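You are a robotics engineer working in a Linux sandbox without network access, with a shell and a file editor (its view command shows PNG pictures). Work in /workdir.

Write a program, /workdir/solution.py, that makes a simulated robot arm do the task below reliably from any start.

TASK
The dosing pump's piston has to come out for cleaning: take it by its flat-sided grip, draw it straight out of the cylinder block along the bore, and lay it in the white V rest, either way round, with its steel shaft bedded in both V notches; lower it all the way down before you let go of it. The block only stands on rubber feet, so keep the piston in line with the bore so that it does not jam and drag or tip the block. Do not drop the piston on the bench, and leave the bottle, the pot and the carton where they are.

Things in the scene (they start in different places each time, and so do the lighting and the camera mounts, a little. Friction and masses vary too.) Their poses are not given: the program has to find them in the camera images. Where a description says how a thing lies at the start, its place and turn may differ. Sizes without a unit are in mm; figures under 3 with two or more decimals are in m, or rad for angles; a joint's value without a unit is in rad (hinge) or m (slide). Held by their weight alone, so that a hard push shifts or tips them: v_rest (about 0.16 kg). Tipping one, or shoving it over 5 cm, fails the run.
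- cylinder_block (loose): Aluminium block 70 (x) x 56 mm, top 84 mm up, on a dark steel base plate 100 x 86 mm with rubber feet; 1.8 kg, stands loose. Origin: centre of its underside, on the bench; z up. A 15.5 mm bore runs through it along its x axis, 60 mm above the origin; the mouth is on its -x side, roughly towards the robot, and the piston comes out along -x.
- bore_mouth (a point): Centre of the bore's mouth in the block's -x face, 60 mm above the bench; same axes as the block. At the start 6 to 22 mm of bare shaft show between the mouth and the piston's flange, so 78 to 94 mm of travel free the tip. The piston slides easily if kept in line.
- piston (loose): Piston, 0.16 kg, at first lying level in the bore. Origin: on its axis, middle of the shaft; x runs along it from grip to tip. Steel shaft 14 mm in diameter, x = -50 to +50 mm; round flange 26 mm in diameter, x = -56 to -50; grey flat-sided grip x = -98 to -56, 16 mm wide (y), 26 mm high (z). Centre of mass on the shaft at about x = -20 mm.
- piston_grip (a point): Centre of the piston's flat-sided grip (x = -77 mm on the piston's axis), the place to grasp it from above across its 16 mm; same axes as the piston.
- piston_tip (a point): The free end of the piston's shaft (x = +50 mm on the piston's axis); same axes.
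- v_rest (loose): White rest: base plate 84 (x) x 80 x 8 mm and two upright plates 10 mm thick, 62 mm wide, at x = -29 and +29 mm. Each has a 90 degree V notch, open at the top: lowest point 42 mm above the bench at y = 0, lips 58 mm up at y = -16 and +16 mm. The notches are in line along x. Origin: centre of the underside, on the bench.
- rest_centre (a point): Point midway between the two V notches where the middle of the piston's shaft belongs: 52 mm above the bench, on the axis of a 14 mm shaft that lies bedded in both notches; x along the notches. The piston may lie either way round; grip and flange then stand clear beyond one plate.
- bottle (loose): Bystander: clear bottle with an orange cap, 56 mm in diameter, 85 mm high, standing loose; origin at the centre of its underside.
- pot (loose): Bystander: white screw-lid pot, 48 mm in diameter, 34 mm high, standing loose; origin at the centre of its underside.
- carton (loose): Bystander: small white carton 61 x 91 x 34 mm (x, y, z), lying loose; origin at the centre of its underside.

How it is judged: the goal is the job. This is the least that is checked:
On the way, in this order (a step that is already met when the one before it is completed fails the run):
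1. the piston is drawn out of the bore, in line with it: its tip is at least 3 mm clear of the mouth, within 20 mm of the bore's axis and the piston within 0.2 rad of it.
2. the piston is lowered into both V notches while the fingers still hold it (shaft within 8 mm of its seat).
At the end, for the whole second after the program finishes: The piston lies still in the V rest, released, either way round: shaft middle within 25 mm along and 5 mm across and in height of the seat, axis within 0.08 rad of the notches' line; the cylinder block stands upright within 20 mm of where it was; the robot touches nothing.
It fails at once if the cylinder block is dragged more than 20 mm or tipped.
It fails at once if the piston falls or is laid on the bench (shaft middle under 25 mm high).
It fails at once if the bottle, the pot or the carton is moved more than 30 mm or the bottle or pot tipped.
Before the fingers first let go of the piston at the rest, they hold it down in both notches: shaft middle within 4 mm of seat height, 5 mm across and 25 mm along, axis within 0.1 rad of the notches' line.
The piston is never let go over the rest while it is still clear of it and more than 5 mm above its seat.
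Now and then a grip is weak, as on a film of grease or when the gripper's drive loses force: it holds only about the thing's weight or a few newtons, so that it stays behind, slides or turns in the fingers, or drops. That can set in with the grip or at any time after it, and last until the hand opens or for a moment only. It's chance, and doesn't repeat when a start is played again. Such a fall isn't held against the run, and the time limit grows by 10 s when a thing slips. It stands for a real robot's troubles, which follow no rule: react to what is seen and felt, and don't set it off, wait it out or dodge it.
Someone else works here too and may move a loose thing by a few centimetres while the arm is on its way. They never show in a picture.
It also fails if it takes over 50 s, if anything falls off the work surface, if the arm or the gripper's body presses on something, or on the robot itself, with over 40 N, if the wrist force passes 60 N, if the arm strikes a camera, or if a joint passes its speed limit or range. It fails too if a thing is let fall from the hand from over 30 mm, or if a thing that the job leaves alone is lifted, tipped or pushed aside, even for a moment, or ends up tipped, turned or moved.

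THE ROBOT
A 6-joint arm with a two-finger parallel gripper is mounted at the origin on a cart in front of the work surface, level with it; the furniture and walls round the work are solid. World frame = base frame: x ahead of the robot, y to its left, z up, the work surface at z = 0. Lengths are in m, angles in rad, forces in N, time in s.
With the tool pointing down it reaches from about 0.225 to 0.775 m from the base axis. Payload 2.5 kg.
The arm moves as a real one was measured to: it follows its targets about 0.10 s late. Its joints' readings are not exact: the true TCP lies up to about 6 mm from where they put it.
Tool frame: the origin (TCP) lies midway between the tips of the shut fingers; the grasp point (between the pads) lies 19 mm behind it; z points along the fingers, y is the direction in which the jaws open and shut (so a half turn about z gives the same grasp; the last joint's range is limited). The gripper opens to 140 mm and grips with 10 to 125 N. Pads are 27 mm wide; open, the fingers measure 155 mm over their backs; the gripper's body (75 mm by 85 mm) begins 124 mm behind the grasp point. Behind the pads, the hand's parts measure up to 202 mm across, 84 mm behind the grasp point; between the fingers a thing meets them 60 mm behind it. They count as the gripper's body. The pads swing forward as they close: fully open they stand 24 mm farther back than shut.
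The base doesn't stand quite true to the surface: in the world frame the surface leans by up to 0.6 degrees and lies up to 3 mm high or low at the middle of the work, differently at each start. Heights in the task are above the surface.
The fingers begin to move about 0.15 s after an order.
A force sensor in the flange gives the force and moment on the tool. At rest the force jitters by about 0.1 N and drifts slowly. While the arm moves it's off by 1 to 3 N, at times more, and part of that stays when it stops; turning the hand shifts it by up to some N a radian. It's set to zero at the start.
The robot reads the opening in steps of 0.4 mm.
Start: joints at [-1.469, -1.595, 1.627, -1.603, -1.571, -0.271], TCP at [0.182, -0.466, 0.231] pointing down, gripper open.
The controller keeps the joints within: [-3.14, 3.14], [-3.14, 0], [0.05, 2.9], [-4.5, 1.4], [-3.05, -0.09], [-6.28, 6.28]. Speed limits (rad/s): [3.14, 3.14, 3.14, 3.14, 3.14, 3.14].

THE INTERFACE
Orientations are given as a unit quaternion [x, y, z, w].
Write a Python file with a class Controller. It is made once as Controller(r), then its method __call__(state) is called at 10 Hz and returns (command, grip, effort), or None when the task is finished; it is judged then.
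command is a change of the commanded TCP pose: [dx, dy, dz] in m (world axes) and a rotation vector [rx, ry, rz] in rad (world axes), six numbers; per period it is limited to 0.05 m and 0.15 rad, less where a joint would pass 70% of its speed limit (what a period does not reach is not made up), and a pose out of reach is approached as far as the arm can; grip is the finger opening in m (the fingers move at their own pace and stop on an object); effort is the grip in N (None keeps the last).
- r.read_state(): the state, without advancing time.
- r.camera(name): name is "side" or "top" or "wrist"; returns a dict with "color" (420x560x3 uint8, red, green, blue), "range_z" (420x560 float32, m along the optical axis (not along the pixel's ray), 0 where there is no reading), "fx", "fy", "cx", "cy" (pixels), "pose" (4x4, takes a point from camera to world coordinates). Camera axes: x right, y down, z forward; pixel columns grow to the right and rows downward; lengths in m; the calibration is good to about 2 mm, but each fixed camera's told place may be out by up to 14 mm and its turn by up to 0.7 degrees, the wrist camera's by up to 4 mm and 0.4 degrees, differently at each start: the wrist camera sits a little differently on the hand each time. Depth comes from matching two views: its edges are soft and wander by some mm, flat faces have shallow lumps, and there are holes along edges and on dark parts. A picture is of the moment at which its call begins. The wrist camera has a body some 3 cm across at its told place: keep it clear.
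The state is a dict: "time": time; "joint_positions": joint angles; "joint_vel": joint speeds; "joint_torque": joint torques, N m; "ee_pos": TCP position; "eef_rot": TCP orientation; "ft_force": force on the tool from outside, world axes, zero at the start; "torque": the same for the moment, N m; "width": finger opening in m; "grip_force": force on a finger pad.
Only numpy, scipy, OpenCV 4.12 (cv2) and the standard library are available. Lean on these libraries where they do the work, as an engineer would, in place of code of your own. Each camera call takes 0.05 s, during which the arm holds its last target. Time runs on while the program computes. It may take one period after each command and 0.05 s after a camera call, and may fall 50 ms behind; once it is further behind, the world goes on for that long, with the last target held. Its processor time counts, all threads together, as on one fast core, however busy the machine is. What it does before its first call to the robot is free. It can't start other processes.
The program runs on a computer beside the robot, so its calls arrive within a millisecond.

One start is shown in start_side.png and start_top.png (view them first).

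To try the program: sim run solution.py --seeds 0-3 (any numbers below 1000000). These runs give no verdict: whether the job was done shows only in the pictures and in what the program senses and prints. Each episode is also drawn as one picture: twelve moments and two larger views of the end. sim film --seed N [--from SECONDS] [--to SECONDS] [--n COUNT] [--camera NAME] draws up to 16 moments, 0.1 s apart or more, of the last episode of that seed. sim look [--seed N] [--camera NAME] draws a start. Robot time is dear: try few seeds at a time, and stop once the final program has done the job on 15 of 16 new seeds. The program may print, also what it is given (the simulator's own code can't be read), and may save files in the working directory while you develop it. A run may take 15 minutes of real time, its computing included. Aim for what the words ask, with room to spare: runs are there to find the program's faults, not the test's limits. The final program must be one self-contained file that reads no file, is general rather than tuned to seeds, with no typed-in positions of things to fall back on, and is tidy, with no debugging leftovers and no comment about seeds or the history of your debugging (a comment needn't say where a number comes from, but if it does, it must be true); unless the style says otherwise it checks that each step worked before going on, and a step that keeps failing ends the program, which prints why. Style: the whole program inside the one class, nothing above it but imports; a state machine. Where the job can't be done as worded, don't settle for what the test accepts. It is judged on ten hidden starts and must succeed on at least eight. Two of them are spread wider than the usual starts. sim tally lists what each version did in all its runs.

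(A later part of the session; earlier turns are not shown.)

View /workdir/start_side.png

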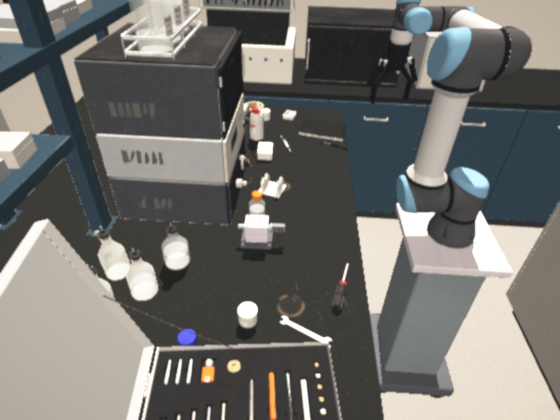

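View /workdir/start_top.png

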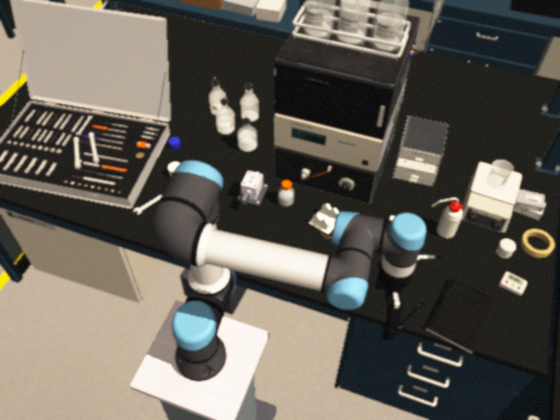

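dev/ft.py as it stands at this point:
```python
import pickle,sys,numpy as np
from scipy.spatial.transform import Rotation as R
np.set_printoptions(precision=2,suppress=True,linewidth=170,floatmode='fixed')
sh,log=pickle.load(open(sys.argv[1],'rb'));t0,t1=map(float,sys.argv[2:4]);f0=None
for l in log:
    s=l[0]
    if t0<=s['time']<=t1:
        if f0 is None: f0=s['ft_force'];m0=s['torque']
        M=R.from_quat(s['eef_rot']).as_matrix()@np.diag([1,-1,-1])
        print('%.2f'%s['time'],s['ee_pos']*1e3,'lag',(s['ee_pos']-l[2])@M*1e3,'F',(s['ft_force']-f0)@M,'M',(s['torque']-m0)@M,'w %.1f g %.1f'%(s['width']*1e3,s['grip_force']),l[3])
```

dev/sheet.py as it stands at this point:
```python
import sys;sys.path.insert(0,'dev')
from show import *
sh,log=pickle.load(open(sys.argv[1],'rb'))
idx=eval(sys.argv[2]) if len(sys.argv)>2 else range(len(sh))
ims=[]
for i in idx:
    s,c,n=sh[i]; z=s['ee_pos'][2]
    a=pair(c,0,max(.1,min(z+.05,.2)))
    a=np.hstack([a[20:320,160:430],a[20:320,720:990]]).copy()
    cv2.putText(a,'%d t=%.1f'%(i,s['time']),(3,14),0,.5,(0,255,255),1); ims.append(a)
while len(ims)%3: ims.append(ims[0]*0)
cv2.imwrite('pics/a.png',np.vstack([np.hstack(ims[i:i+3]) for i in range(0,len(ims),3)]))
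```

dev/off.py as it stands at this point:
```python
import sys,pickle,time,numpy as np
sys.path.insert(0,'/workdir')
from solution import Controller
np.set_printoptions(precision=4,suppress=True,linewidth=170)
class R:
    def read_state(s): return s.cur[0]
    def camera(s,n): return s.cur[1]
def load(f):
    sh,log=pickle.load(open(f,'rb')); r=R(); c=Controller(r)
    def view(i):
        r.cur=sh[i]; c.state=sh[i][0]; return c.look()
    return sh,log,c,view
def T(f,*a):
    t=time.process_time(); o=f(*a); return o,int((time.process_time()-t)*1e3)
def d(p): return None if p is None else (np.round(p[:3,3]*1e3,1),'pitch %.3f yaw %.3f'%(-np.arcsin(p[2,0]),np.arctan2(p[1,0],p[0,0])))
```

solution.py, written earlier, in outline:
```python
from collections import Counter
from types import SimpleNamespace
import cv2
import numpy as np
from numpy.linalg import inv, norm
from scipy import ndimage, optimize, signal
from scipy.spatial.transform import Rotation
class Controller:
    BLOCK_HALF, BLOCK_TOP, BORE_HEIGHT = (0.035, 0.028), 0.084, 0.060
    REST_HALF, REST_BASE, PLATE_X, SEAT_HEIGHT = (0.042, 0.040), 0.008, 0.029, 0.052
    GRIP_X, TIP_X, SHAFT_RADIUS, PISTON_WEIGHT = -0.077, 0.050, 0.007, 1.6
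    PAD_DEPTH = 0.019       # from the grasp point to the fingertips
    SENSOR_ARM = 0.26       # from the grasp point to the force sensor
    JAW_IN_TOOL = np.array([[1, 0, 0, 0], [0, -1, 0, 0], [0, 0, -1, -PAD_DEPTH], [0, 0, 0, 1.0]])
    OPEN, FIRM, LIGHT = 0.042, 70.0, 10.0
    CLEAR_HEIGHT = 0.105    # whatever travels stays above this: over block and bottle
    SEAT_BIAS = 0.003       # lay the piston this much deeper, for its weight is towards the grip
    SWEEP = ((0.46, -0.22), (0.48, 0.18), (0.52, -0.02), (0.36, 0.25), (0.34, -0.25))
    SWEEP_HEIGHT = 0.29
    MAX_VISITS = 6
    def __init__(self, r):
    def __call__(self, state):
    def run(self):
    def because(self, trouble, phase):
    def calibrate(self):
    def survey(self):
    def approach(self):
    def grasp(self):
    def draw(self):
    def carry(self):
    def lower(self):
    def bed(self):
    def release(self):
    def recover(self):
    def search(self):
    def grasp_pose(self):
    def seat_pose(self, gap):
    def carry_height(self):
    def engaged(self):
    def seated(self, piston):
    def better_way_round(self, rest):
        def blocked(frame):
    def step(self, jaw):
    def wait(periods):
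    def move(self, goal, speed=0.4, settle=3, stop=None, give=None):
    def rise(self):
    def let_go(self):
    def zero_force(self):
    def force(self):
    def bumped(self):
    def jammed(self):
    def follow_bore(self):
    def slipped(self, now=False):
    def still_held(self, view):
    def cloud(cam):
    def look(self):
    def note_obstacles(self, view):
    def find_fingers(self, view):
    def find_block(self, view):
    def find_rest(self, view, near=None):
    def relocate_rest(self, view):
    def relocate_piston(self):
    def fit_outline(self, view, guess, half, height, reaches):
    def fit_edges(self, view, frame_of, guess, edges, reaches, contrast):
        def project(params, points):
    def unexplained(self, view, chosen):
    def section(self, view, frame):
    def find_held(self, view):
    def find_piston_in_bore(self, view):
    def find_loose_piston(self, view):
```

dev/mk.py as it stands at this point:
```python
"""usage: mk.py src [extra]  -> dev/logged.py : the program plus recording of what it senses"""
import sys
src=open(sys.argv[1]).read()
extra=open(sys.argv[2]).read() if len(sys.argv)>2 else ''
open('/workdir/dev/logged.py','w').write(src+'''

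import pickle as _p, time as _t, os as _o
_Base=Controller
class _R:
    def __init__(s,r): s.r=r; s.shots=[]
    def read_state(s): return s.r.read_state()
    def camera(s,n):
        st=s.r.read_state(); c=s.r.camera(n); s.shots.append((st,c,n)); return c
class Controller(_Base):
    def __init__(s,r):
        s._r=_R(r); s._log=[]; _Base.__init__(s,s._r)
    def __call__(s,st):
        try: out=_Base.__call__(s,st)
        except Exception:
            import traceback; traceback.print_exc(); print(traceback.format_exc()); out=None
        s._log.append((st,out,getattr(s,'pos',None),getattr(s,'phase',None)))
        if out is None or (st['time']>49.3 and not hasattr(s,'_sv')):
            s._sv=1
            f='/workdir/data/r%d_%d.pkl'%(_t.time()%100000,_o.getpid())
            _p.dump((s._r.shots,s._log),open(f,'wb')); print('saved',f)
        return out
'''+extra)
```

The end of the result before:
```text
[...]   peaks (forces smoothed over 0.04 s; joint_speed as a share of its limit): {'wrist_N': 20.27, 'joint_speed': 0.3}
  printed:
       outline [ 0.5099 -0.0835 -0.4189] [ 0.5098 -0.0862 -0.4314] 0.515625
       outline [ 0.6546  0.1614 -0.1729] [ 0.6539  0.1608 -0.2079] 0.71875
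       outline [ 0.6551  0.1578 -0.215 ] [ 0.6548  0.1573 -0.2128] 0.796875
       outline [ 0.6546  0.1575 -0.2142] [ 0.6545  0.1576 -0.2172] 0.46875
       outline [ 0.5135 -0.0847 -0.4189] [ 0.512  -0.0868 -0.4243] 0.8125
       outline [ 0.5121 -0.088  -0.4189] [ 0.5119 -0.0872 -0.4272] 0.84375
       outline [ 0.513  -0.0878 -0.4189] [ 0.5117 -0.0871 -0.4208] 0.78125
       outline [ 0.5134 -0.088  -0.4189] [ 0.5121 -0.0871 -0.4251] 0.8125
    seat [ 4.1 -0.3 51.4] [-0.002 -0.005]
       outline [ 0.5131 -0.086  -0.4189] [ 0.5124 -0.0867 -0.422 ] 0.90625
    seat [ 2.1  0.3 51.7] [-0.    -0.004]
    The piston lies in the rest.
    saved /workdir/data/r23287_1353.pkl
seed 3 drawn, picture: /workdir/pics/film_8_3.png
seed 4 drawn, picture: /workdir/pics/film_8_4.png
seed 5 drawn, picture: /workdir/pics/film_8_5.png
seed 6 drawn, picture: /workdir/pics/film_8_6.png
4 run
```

```bash
cd /workdir; python3 dev/ft.py data/r23287_1353.pkl 8 14; python3 dev/sheet.py data/r23287_1353.pkl 'range(3,12)'
```

View /workdir/pics/a.png

```text
Traceback (most recent call last):
  File "/workdir/dev/ft.py", line 10, in <module>
    print('%.2f'%s['time'],s['ee_pos']*1e3,'lag',(s['ee_pos']-l[2])@M*1e3,'F',(s['ft_force']-f0)@M,'M',(s['torque']-m0)@M,'w %.1f g %.1f'%(s['width']*1e3,s['grip_force']),l[3])
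                                                  ~~~~~~~~~~~^~~~~
TypeError: unsupported operand type(s) for -: 'float' and 'NoneType'
```

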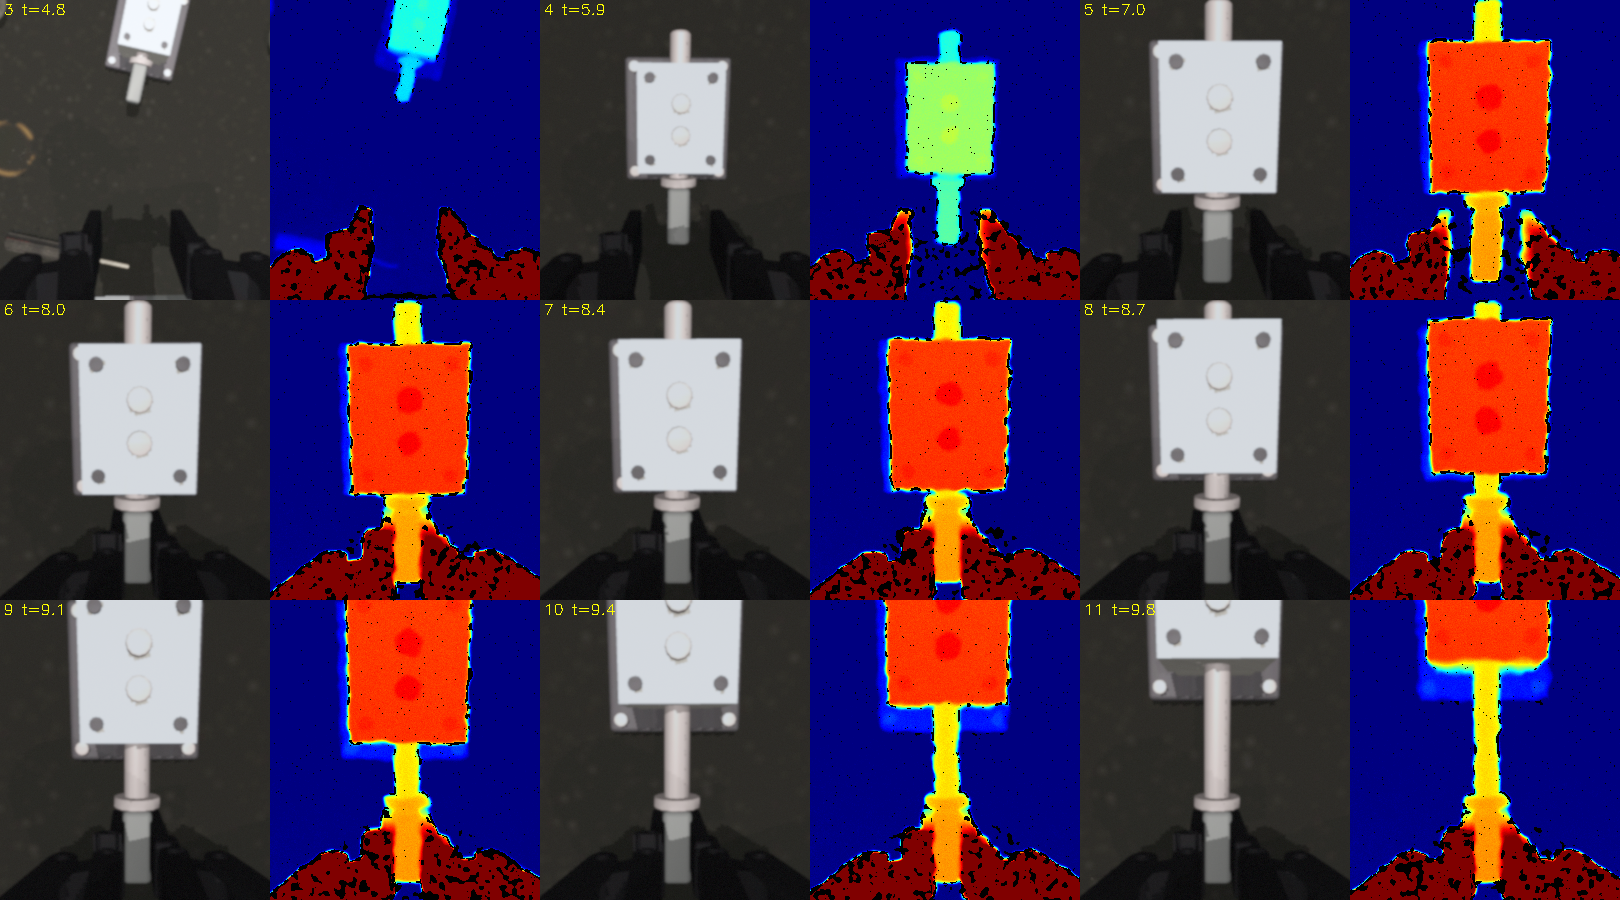

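```bash
cd /workdir; sed -i "s/getattr(s,'pos',None)/s.target[:3,3]-0.019*s.target[:3,2]/" dev/mk.py; sed -i "s/(s\['ee_pos'\]-l\[2\])/(s['ee_pos']-(s['ee_pos'] if l[2] is None else l[2]))/" dev/ft.py; python3 dev/ft.py data/r23287_1353.pkl 6.8 11.3; python3 dev/ft.py data/r23287_1353.pkl 15.5 19; grep held out.txt | tail -22
```

```text
6.87 [589.40 171.27  40.10] lag [0.00 0.00 0.00] F [0.00 0.00 0.00] M [0.00 0.00 0.00] w 42.0 g 0.0 approach
6.97 [589.45 171.26  40.09] lag [0.00 0.00 0.00] F [-0.10 -0.07  0.39] M [ 0.01 -0.00  0.01] w 42.0 g 0.0 approach
7.12 [589.58 171.34  40.15] lag [0.00 0.00 0.00] F [-0.25  0.23  0.21] M [-0.01  0.02 -0.00] w 42.0 g 0.0 approach
7.22 [589.97 171.48  40.33] lag [0.00 0.00 0.00] F [-0.17 -0.26  0.24] M [-0.03  0.01  0.00] w 42.0 g 0.0 approach
7.32 [590.32 171.59  40.47] lag [0.00 0.00 0.00] F [-0.42  0.00  0.40] M [-0.02  0.01  0.00] w 42.0 g 0.0 approach
7.42 [590.38 171.62  40.50] lag [0.00 0.00 0.00] F [-0.12 -0.05  0.32] M [-0.01  0.00  0.00] w 42.0 g 0.0 approach
7.52 [590.37 171.63  40.49] lag [0.00 0.00 0.00] F [ 0.02 -0.19  0.38] M [-0.03  0.01  0.01] w 42.0 g 0.0 grasp
7.62 [590.38 171.62  40.50] lag [0.00 0.00 0.00] F [-0.21 -0.32  0.42] M [-0.01  0.01  0.01] w 42.0 g 0.0 grasp
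7.72 [590.38 171.61  40.49] lag [0.00 0.00 0.00] F [-0.01 -0.26  0.48] M [-0.02 -0.00  0.01] w 32.1 g 0.0 grasp
7.82 [590.49 171.47  40.64] lag [0.00 0.00 0.00] F [-1.11 -1.77  3.88] M [-0.52  0.26 -0.06] w 13.2 g 69.8 grasp
7.92 [590.50 171.47  40.70] lag [0.00 0.00 0.00] F [-0.86 -1.38  2.66] M [-0.42  0.13 -0.04] w 13.2 g 69.8 grasp
8.02 [590.51 171.47  40.69] lag [0.00 0.00 0.00] F [-0.80 -1.22  2.69] M [-0.40  0.12 -0.04] w 13.2 g 69.8 draw
8.17 [590.46 171.47  40.74] lag [0.00 0.00 0.00] F [ 0.55 -0.89  1.58] M [-0.29 -0.23 -0.02] w 13.2 g 69.7 draw
8.27 [589.86 171.54  40.79] lag [0.00 0.00 0.00] F [ 0.68 -0.61  0.56] M [-0.16 -0.17 -0.02] w 13.2 g 69.6 draw
8.37 [588.52 171.82  40.83] lag [0.00 0.00 0.00] F [ 0.38 -0.55  0.20] M [-0.06 -0.14  0.00] w 13.2 g 69.5 draw
8.52 [586.26 172.33  40.88] lag [0.00 0.00 0.00] F [ 0.67  0.06 -0.15] M [-0.02 -0.11  0.02] w 13.2 g 69.5 draw
8.62 [583.60 172.90  40.88] lag [0.00 0.00 0.00] F [ 0.70 -0.06 -0.74] M [ 0.02 -0.06  0.01] w 13.2 g 69.4 draw
8.72 [580.15 173.67  40.93] lag [0.00 0.00 0.00] F [ 0.64 -0.26 -0.57] M [ 0.00 -0.05  0.02] w 13.2 g 69.4 draw
8.87 [575.63 174.67  41.01] lag [0.00 0.00 0.00] F [ 0.88 -0.62 -1.07] M [-0.01 -0.06  0.02] w 13.2 g 69.4 draw
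8.97 [571.27 175.62  41.05] lag [0.00 0.00 0.00] F [ 0.98  0.28 -1.41] M [ 0.02 -0.02  0.02] w 13.2 g 69.4 draw
9.07 [566.05 176.79  41.14] lag [0.00 0.00 0.00] F [ 0.83  0.06 -1.61] M [ 0.05 -0.01  0.05] w 13.2 g 69.3 draw
9.22 [559.79 178.18  41.28] lag [0.00 0.00 0.00] F [ 1.30 -0.81 -1.82] M [ 0.03 -0.04  0.05] w 13.2 g 69.3 draw
9.32 [554.21 179.41  41.35] lag [0.00 0.00 0.00] F [ 1.03 -0.23 -1.35] M [0.06 0.01 0.04] w 13.2 g 69.3 draw
9.42 [547.88 180.81  41.49] lag [0.00 0.00 0.00] F [ 1.23 -0.11 -2.14] M [0.06 0.01 0.06] w 13.2 g 69.3 draw
9.57 [540.64 182.42  41.66] lag [0.00 0.00 0.00] F [ 1.31  0.36 -1.83] M [ 0.10 -0.05  0.06] w 13.2 g 69.3 draw
9.67 [534.50 183.79  41.72] lag [0.00 0.00 0.00] F [ 0.95  0.25 -1.84] M [0.14 0.01 0.08] w 13.2 g 69.3 draw
9.77 [527.79 185.31  41.87] lag [0.00 0.00 0.00] F [ 0.49 -0.10 -1.72] M [0.15 0.03 0.08] w 13.2 g 69.3 draw
9.92 [520.45 186.96  42.05] lag [0.00 0.00 0.00] F [ 0.43  0.69 -1.54] M [ 0.18 -0.06  0.07] w 13.2 g 69.3 draw
10.02 [514.51 188.32  42.13] lag [0.00 0.00 0.00] F [ 0.60  0.70 -1.72] M [ 0.21 -0.01  0.10] w 13.2 g 69.3 draw
10.12 [508.25 189.75  42.26] lag [0.00 0.00 0.00] F [ 0.48  0.39 -1.41] M [0.23 0.02 0.11] w 13.2 g 69.3 draw
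10.27 [501.66 191.27  42.39] lag [0.00 0.00 0.00] F [ 1.06  0.57 -1.94] M [ 0.23 -0.05  0.13] w 13.2 g 69.3 draw
10.37 [496.56 192.35  42.43] lag [0.00 0.00 0.00] F [-0.28 -0.33 -2.48] M [-0.00  0.10  0.02] w 13.2 g 69.3 draw
10.47 [491.48 193.49  42.51] lag [0.00 0.00 0.00] F [ 0.28  0.22 -2.00] M [0.02 0.10 0.01] w 13.2 g 69.3 draw
10.62 [486.45 194.61  42.61] lag [0.00 0.00 0.00] F [ 0.78 -0.41 -1.71] M [-0.01  0.05  0.02] w 13.2 g 69.3 draw
10.72 [482.89 195.39  42.65] lag [0.00 0.00 0.00] F [ 0.58 -0.70 -2.10] M [-0.00  0.10  0.01] w 13.2 g 69.3 draw
10.82 [479.64 196.11  42.72] lag [0.00 0.00 0.00] F [ 0.64 -0.30 -2.03] M [-0.01  0.10  0.02] w 13.2 g 69.3 draw
10.97 [476.78 196.74  42.79] lag [0.00 0.00 0.00] F [ 0.34 -0.61 -2.09] M [0.01 0.07 0.01] w 13.2 g 69.3 draw
11.07 [475.16 197.10  42.80] lag [0.00 0.00 0.00] F [ 0.11 -0.33 -1.89] M [0.00 0.10 0.02] w 13.2 g 69.3 draw
11.17 [474.09 197.34  42.82] lag [0.00 0.00 0.00] F [ 0.75 -0.18 -1.85] M [-0.02  0.10  0.01] w 13.2 g 69.3 draw
15.53 [446.48 -57.51  58.36] lag [0.00 0.00 0.00] F [0.00 0.00 0.00] M [0.00 0.00 0.00] w 13.2 g 70.5 lower
15.63 [446.52 -57.55  55.87] lag [0.00 0.00 0.00] F [0.24 0.34 0.06] M [-0.00  0.01  0.00] w 13.2 g 70.5 lower
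15.78 [446.36 -57.50  50.27] lag [0.00 0.00 0.00] F [ 0.25 -0.06 -0.24] M [ 0.01  0.00 -0.01] w 13.2 g 70.5 lower
15.88 [446.27 -57.49  44.86] lag [0.00 0.00 0.00] F [ 0.27  0.22 -0.68] M [0.00 0.01 0.01] w 13.2 g 70.5 lower
15.98 [446.63 -57.77  40.90] lag [0.00 0.00 0.00] F [-3.06 -0.26 10.55] M [-0.22 -0.07 -0.05] w 13.2 g 71.7 lower
16.13 [446.97 -57.90  39.19] lag [0.00 0.00 0.00] F [-4.74 -0.51 13.58] M [-0.19  0.04 -0.06] w 13.2 g 72.0 lower
16.23 [447.03 -57.94  39.17] lag [0.00 0.00 0.00] F [-4.59 -0.48 13.69] M [-0.20  0.08 -0.07] w 13.2 g 72.0 lower
16.33 [447.05 -57.94  39.17] lag [0.00 0.00 0.00] F [-4.73 -0.38 13.54] M [-0.21  0.09 -0.06] w 13.2 g 72.0 bed
16.48 [447.06 -57.95  39.05] lag [0.00 0.00 0.00] F [-4.93 -0.37 14.08] M [-0.21  0.08 -0.07] w 13.2 g 72.0 bed
16.58 [447.03 -57.93  38.58] lag [0.00 0.00 0.00] F [-4.67 -0.14 13.60] M [-0.18  0.04 -0.06] w 13.2 g 72.0 bed
16.68 [447.03 -57.92  38.09] lag [0.00 0.00 0.00] F [-4.34 -0.25 13.58] M [-0.18  0.00 -0.05] w 13.2 g 72.0 bed
16.78 [447.01 -57.89  37.57] lag [0.00 0.00 0.00] F [-4.29 -0.55 13.50] M [-0.21  0.10 -0.02] w 13.2 g 72.0 bed
16.88 [447.04 -57.92  37.11] lag [0.00 0.00 0.00] F [-3.93 -0.82 14.03] M [-0.23 -0.06 -0.01] w 13.2 g 72.1 bed
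16.98 [447.10 -57.97  36.68] lag [0.00 0.00 0.00] F [-3.12 -0.70 13.97] M [-0.29 -0.21 -0.01] w 13.2 g 72.2 bed
17.08 [447.18 -58.03  36.33] lag [0.00 0.00 0.00] F [-6.11 -0.74 20.18] M [-0.33  0.60 -0.02] w 13.2 g 72.7 bed
17.18 [447.22 -58.08  36.14] lag [0.00 0.00 0.00] F [-6.42 -0.49 20.89] M [-0.33  0.75 -0.02] w 13.2 g 72.9 bed
17.28 [447.21 -58.07  36.22] lag [0.00 0.00 0.00] F [-5.07 -0.56 18.09] M [-0.26  0.34 -0.01] w 13.2 g 72.7 bed
17.38 [447.21 -58.08  36.30] lag [0.00 0.00 0.00] F [-3.76 -0.28 16.22] M [-0.21  0.04  0.01] w 13.2 g 72.5 bed
17.48 [447.21 -58.07  36.30] lag [0.00 0.00 0.00] F [-3.71 -0.23 16.11] M [-0.20  0.00 -0.00] w 13.2 g 72.5 release
17.63 [447.20 -58.07  36.28] lag [0.00 0.00 0.00] F [-3.76 -0.28 16.07] M [-0.20 -0.00  0.00] w 13.2 g 72.5 release
17.73 [446.68 -57.80  35.82] lag [0.00 0.00 0.00] F [-0.09  0.08  0.98] M [-0.01 -0.05 -0.01] w 23.1 g 0.0 release
17.83 [446.26 -57.59  35.31] lag [0.00 0.00 0.00] F [0.14 0.12 1.31] M [ 0.01 -0.10  0.01] w 41.6 g 0.0 release
17.93 [446.25 -57.57  35.27] lag [0.00 0.00 0.00] F [0.08 0.11 1.33] M [ 0.01 -0.10 -0.00] w 42.0 g 0.0 release
18.03 [446.24 -57.57  35.26] lag [0.00 0.00 0.00] F [-0.02  0.34  1.43] M [-0.00 -0.10  0.01] w 42.0 g 0.0 release
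18.13 [446.10 -57.51  36.38] lag [0.00 0.00 0.00] F [0.27 0.09 0.71] M [-0.00 -0.09 -0.01] w 42.0 g 0.0 release
18.23 [445.98 -57.48  42.39] lag [0.00 0.00 0.00] F [ 0.09 -0.06 -0.61] M [ 0.01 -0.11 -0.00] w 42.0 g 0.0 release
18.33 [446.12 -57.54  55.22] lag [0.00 0.00 0.00] F [-0.18 -0.98 -0.39] M [ 0.02 -0.11  0.01] w 42.0 g 0.0 release
18.43 [446.35 -57.62  72.01] lag [0.00 0.00 0.00] F [0.39 0.16 0.30] M [ 0.01 -0.14  0.00] w 42.0 g 0.0 release
18.53 [446.52 -57.70  88.33] lag [0.00 0.00 0.00] F [-0.42  0.77  1.14] M [ 0.03 -0.12  0.01] w 42.0 g 0.0 release
18.63 [446.59 -57.74  99.75] lag [0.00 0.00 0.00] F [0.07 0.02 1.43] M [ 0.03 -0.12 -0.01] w 42.0 g 0.0 release
18.73 [446.50 -57.68 104.36] lag [0.00 0.00 0.00] F [0.48 0.23 1.31] M [ 0.03 -0.12  0.01] w 42.0 g 0.0 release
18.83 [446.32 -57.60 104.98] lag [0.00 0.00 0.00] F [0.07 0.14 0.56] M [ 0.03 -0.12 -0.00] w 42.0 g 0.0 done
       held 8.72 [75.4 -1.1] 0.001 69.4
       held 9.07 [75.5 -1.6] 0.008 69.3
       held 9.42 [75.4 -1.4] 0.006 69.3
       held 9.77 [76.4 -1.5] 0.008 69.3
       held 10.12 [74.8 -1.4] 0.007 69.3
       held 10.47 [75.5 -1.4] 0.006 69.3
       held 10.82 [75.9 -1.4] 0.005 69.3
       held 11.17 [76.2 -1.4] 0.004 69.3
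       held 11.52 [75.1 -8.8] 0.072 70.5
       held 11.87 [74.8 -8.7] 0.072 70.5
       held 12.22 [74.4 -8.6] 0.071 70.5
       held 12.57 [75.1 -8.8] 0.072 70.5
       held 12.92 [74.5 -8.7] 0.071 70.5
       held 13.27 [74.8 -8.8] 0.071 70.5
       held 13.62 [75.1 -8.8] 0.071 70.5
       held 13.97 [75.  -8.7] 0.072 70.5
       held 14.32 [74.8 -8.7] 0.072 70.5
       held 14.72 [74.5 -8.6] 0.071 70.5
       held 15.27 [74.5 -8.7] 0.071 70.5
       held 15.63 [75.2 -8.8] 0.073 70.5
       held 15.98 [75.3 -7.1] 0.051 71.7
       held 16.33 [74.8 -5.9] 0.036 72.0
```

```bash
cd /workdir; python3 dev/ft.py data/r23287_1353.pkl 11.0 12.2; head -3 out.txt; grep -A3 "^seed 6: ran" out.txt; sim tally
```

```text
11.07 [475.16 197.10  42.80] lag [0.00 0.00 0.00] F [0.00 0.00 0.00] M [0.00 0.00 0.00] w 13.2 g 69.3 draw
11.17 [474.09 197.34  42.82] lag [0.00 0.00 0.00] F [0.64 0.14 0.04] M [-0.02  0.00 -0.01] w 13.2 g 69.3 draw
11.32 [473.63 197.43  42.84] lag [0.00 0.00 0.00] F [-0.70 -0.41 -1.11] M [-0.13  0.02 -0.01] w 13.2 g 70.5 draw
11.42 [473.63 197.43  42.83] lag [0.00 0.00 0.00] F [ 0.49  0.10 -0.10] M [-0.00 -0.01 -0.01] w 13.2 g 70.5 draw
11.52 [473.62 197.43  42.82] lag [0.00 0.00 0.00] F [0.34 0.10 0.00] M [-0.01 -0.03 -0.00] w 13.2 g 70.5 carry
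11.67 [473.50 197.41  43.54] lag [0.00 0.00 0.00] F [ 0.70 -0.14 -0.16] M [-0.01  0.01  0.00] w 13.2 g 70.5 carry
11.77 [473.41 197.39  47.54] lag [0.00 0.00 0.00] F [ 0.72  0.34 -0.95] M [ 0.01  0.00 -0.01] w 13.2 g 70.5 carry
11.87 [473.47 197.40  56.33] lag [0.00 0.00 0.00] F [ 0.51  0.12 -1.17] M [ 0.01 -0.01 -0.01] w 13.2 g 70.5 carry
12.02 [473.52 197.41  69.81] lag [0.00 0.00 0.00] F [-0.57 -0.24 -1.38] M [ 0.00  0.03 -0.01] w 13.2 g 70.5 carry
12.12 [473.66 197.43  81.95] lag [0.00 0.00 0.00] F [-0.39 -0.19 -0.14] M [ 0.02 -0.02 -0.01] w 13.2 g 70.5 carry
seed 3: ran (21.6 s, 0.5 s of it while the program computed)
  peaks (forces smoothed over 0.04 s; joint_speed as a share of its limit): {'wrist_N': 3.77, 'joint_speed': 0.3}; upsets: ['v_rest was moved 25 mm at 13.6 s']
  printed:
seed 6: ran (20.28 s, 0.33 s of it while the program computed)
  peaks (forces smoothed over 0.04 s; joint_speed as a share of its limit): {'wrist_N': 20.27, 'joint_speed': 0.3}
  printed:
       outline [ 0.5099 -0.0835 -0.4189] [ 0.5098 -0.0862 -0.4314] 0.515625
version 1, dev/grab.py: 1 runs, on seeds 0; peak wrist force 0 N, highest fall 0 mm, largest shift of a thing to be left alone 0 mm
version 2, dev/scout.py: 1 runs, on seeds 0; peak wrist force 3 N, highest fall 0 mm, largest shift of a thing to be left alone 0 mm
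version 3, dev/logged.py: 2 runs, on seeds 1-2; peak wrist force 8 N, highest fall 0 mm, largest shift of a thing to be left alone 0 mm
version 4, dev/logged.py: 4 runs, on seeds 3-6; peak wrist force 20 N, highest fall 0 mm, largest shift of a thing to be left alone 0 mm
The program as it stands hasn't run.
```

```bash
cd /workdir; cat > dev/t3.py <<'E'
from off import *
import solution
from scipy import optimize
ls=optimize.least_squares
last={}
def spy(*a,**k):
    f=ls(*a,**k); last['f']=f; return f
optimize.least_squares=spy
import io,contextlib
for f in sys.argv[1:]:
    sh,log,c,view=load(f); o=1 if sh[0][2]=='top' else 0
    c.eye_shift-=c.find_fingers(view(o))
    for i in (3+o,4+o):
        v=view(i); b=c.find_block(v); r=last['f'].fun
        p=c.local(b,v.points); m=(abs(p[:,0])<.03)&(abs(p[:,1])<.022)&(abs(p[:,1])>.01)&(p[:,2]>.07)
        print(f,len(r),[np.median(x).round(2) for x in np.array_split(r,4)],[np.std(x).round(2) for x in np.array_split(r,4)],'top',np.median(p[m,2]).round(4),c.bench)
E
python3 dev/t3.py data/r*.pkl | sed 's/np.float64//g'
```

```text
   outline [ 0.5577  0.0306 -0.7768] [ 0.5579  0.0308 -0.7695] 0.59375
data/r22590_1178.pkl 63 [(-1.64), (-1.26), (-0.48), (-0.24)] [(0.38), (0.61), (0.12), (0.17)] top 0.0841 [-0.008   0.0092 -0.0026]
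   outline [ 0.5576  0.0308 -0.7714] [ 0.5576  0.0306 -0.7713] 0.734375
data/r22590_1178.pkl 63 [(-1.24), (-1.15), (-0.48), (-0.26)] [(0.17), (0.95), (0.15), (0.24)] top 0.0842 [-0.0081  0.0095 -0.0023]
   outline [0.5724 0.2693 0.7801] [0.5724 0.269  0.7853] 0.984375
data/r22593_1179.pkl 64 [(-0.5), (-0.54), (-0.51), (-0.7)] [(0.61), (0.21), (0.11), (0.3)] top 0.084 [-0.0195  0.0023  0.0053]
   outline [0.5723 0.2687 0.7841] [0.5726 0.2686 0.7842] 0.96875
data/r22593_1179.pkl 64 [(-0.51), (-0.47), (-0.49), (-0.29)] [(0.12), (0.53), (0.48), (0.17)] top 0.084 [-0.0197  0.0024  0.0055]
   outline [0.5833 0.324  0.5211] [0.5827 0.324  0.5247] 0.96875
data/r23279_1348.pkl 64 [(-0.54), (-0.46), (-0.46), (-0.54)] [(0.45), (0.52), (0.06), (0.35)] top 0.0839 [-0.0024  0.0065 -0.0052]
   outline [0.5836 0.3236 0.5361] [0.5831 0.3233 0.5265] 0.9375
data/r23279_1348.pkl 63 [(-0.53), (-0.28), (-0.72), (-0.21)] [(0.08), (0.78), (0.73), (0.22)] top 0.0839 [-0.0024  0.0063 -0.0051]
   outline [ 0.6565  0.099  -0.4545] [ 0.6565  0.0987 -0.4636] 0.921875
data/r23284_1351.pkl 64 [(-0.57), (-0.48), (-0.68), (-0.77)] [(0.48), (0.14), (0.16), (0.44)] top 0.0842 [-0.0152  0.0038  0.0025]
   outline [ 0.6573  0.0982 -0.4762] [ 0.6566  0.098  -0.4701] 0.875
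data/r23284_1351.pkl 63 [(-0.48), (-0.8), (-1.13), (-0.63)] [(0.16), (0.19), (0.58), (0.21)] top 0.0842 [-0.0152  0.0037  0.0028]
   outline [ 0.6551  0.1578 -0.215 ] [ 0.6548  0.1573 -0.2128] 0.796875
data/r23287_1353.pkl 62 [(-0.35), (-0.97), (-1.16), (-0.51)] [(0.13), (0.6), (0.13), (0.34)] top 0.0844 [-0.0172  0.0076  0.0079]
   outline [ 0.6546  0.1575 -0.2142] [ 0.6545  0.1576 -0.2172] 0.46875
data/r23287_1353.pkl 60 [(-2.03), (-0.45), (-0.27), (-2.04)] [(0.08), (0.53), (0.19), (0.49)] top 0.0844 [-0.0171  0.0078  0.0082]
   outline [ 0.587   0.2865 -0.205 ] [ 0.5866  0.2862 -0.2091] 0.9375
data/r23288_1349.pkl 61 [(-0.28), (-0.22), (-0.46), (-0.29)] [(0.61), (0.15), (0.12), (0.27)] top 0.0837 [-0.0091  0.0097 -0.0011]
   outline [ 0.5871  0.2858 -0.2118] [ 0.5866  0.2858 -0.2107] 0.9375
data/r23288_1349.pkl 63 [(-0.4), (0.04), (-0.47), (-0.04)] [(0.13), (0.73), (0.85), (0.18)] top 0.0836 [-0.0093  0.0097 -0.0011]
```

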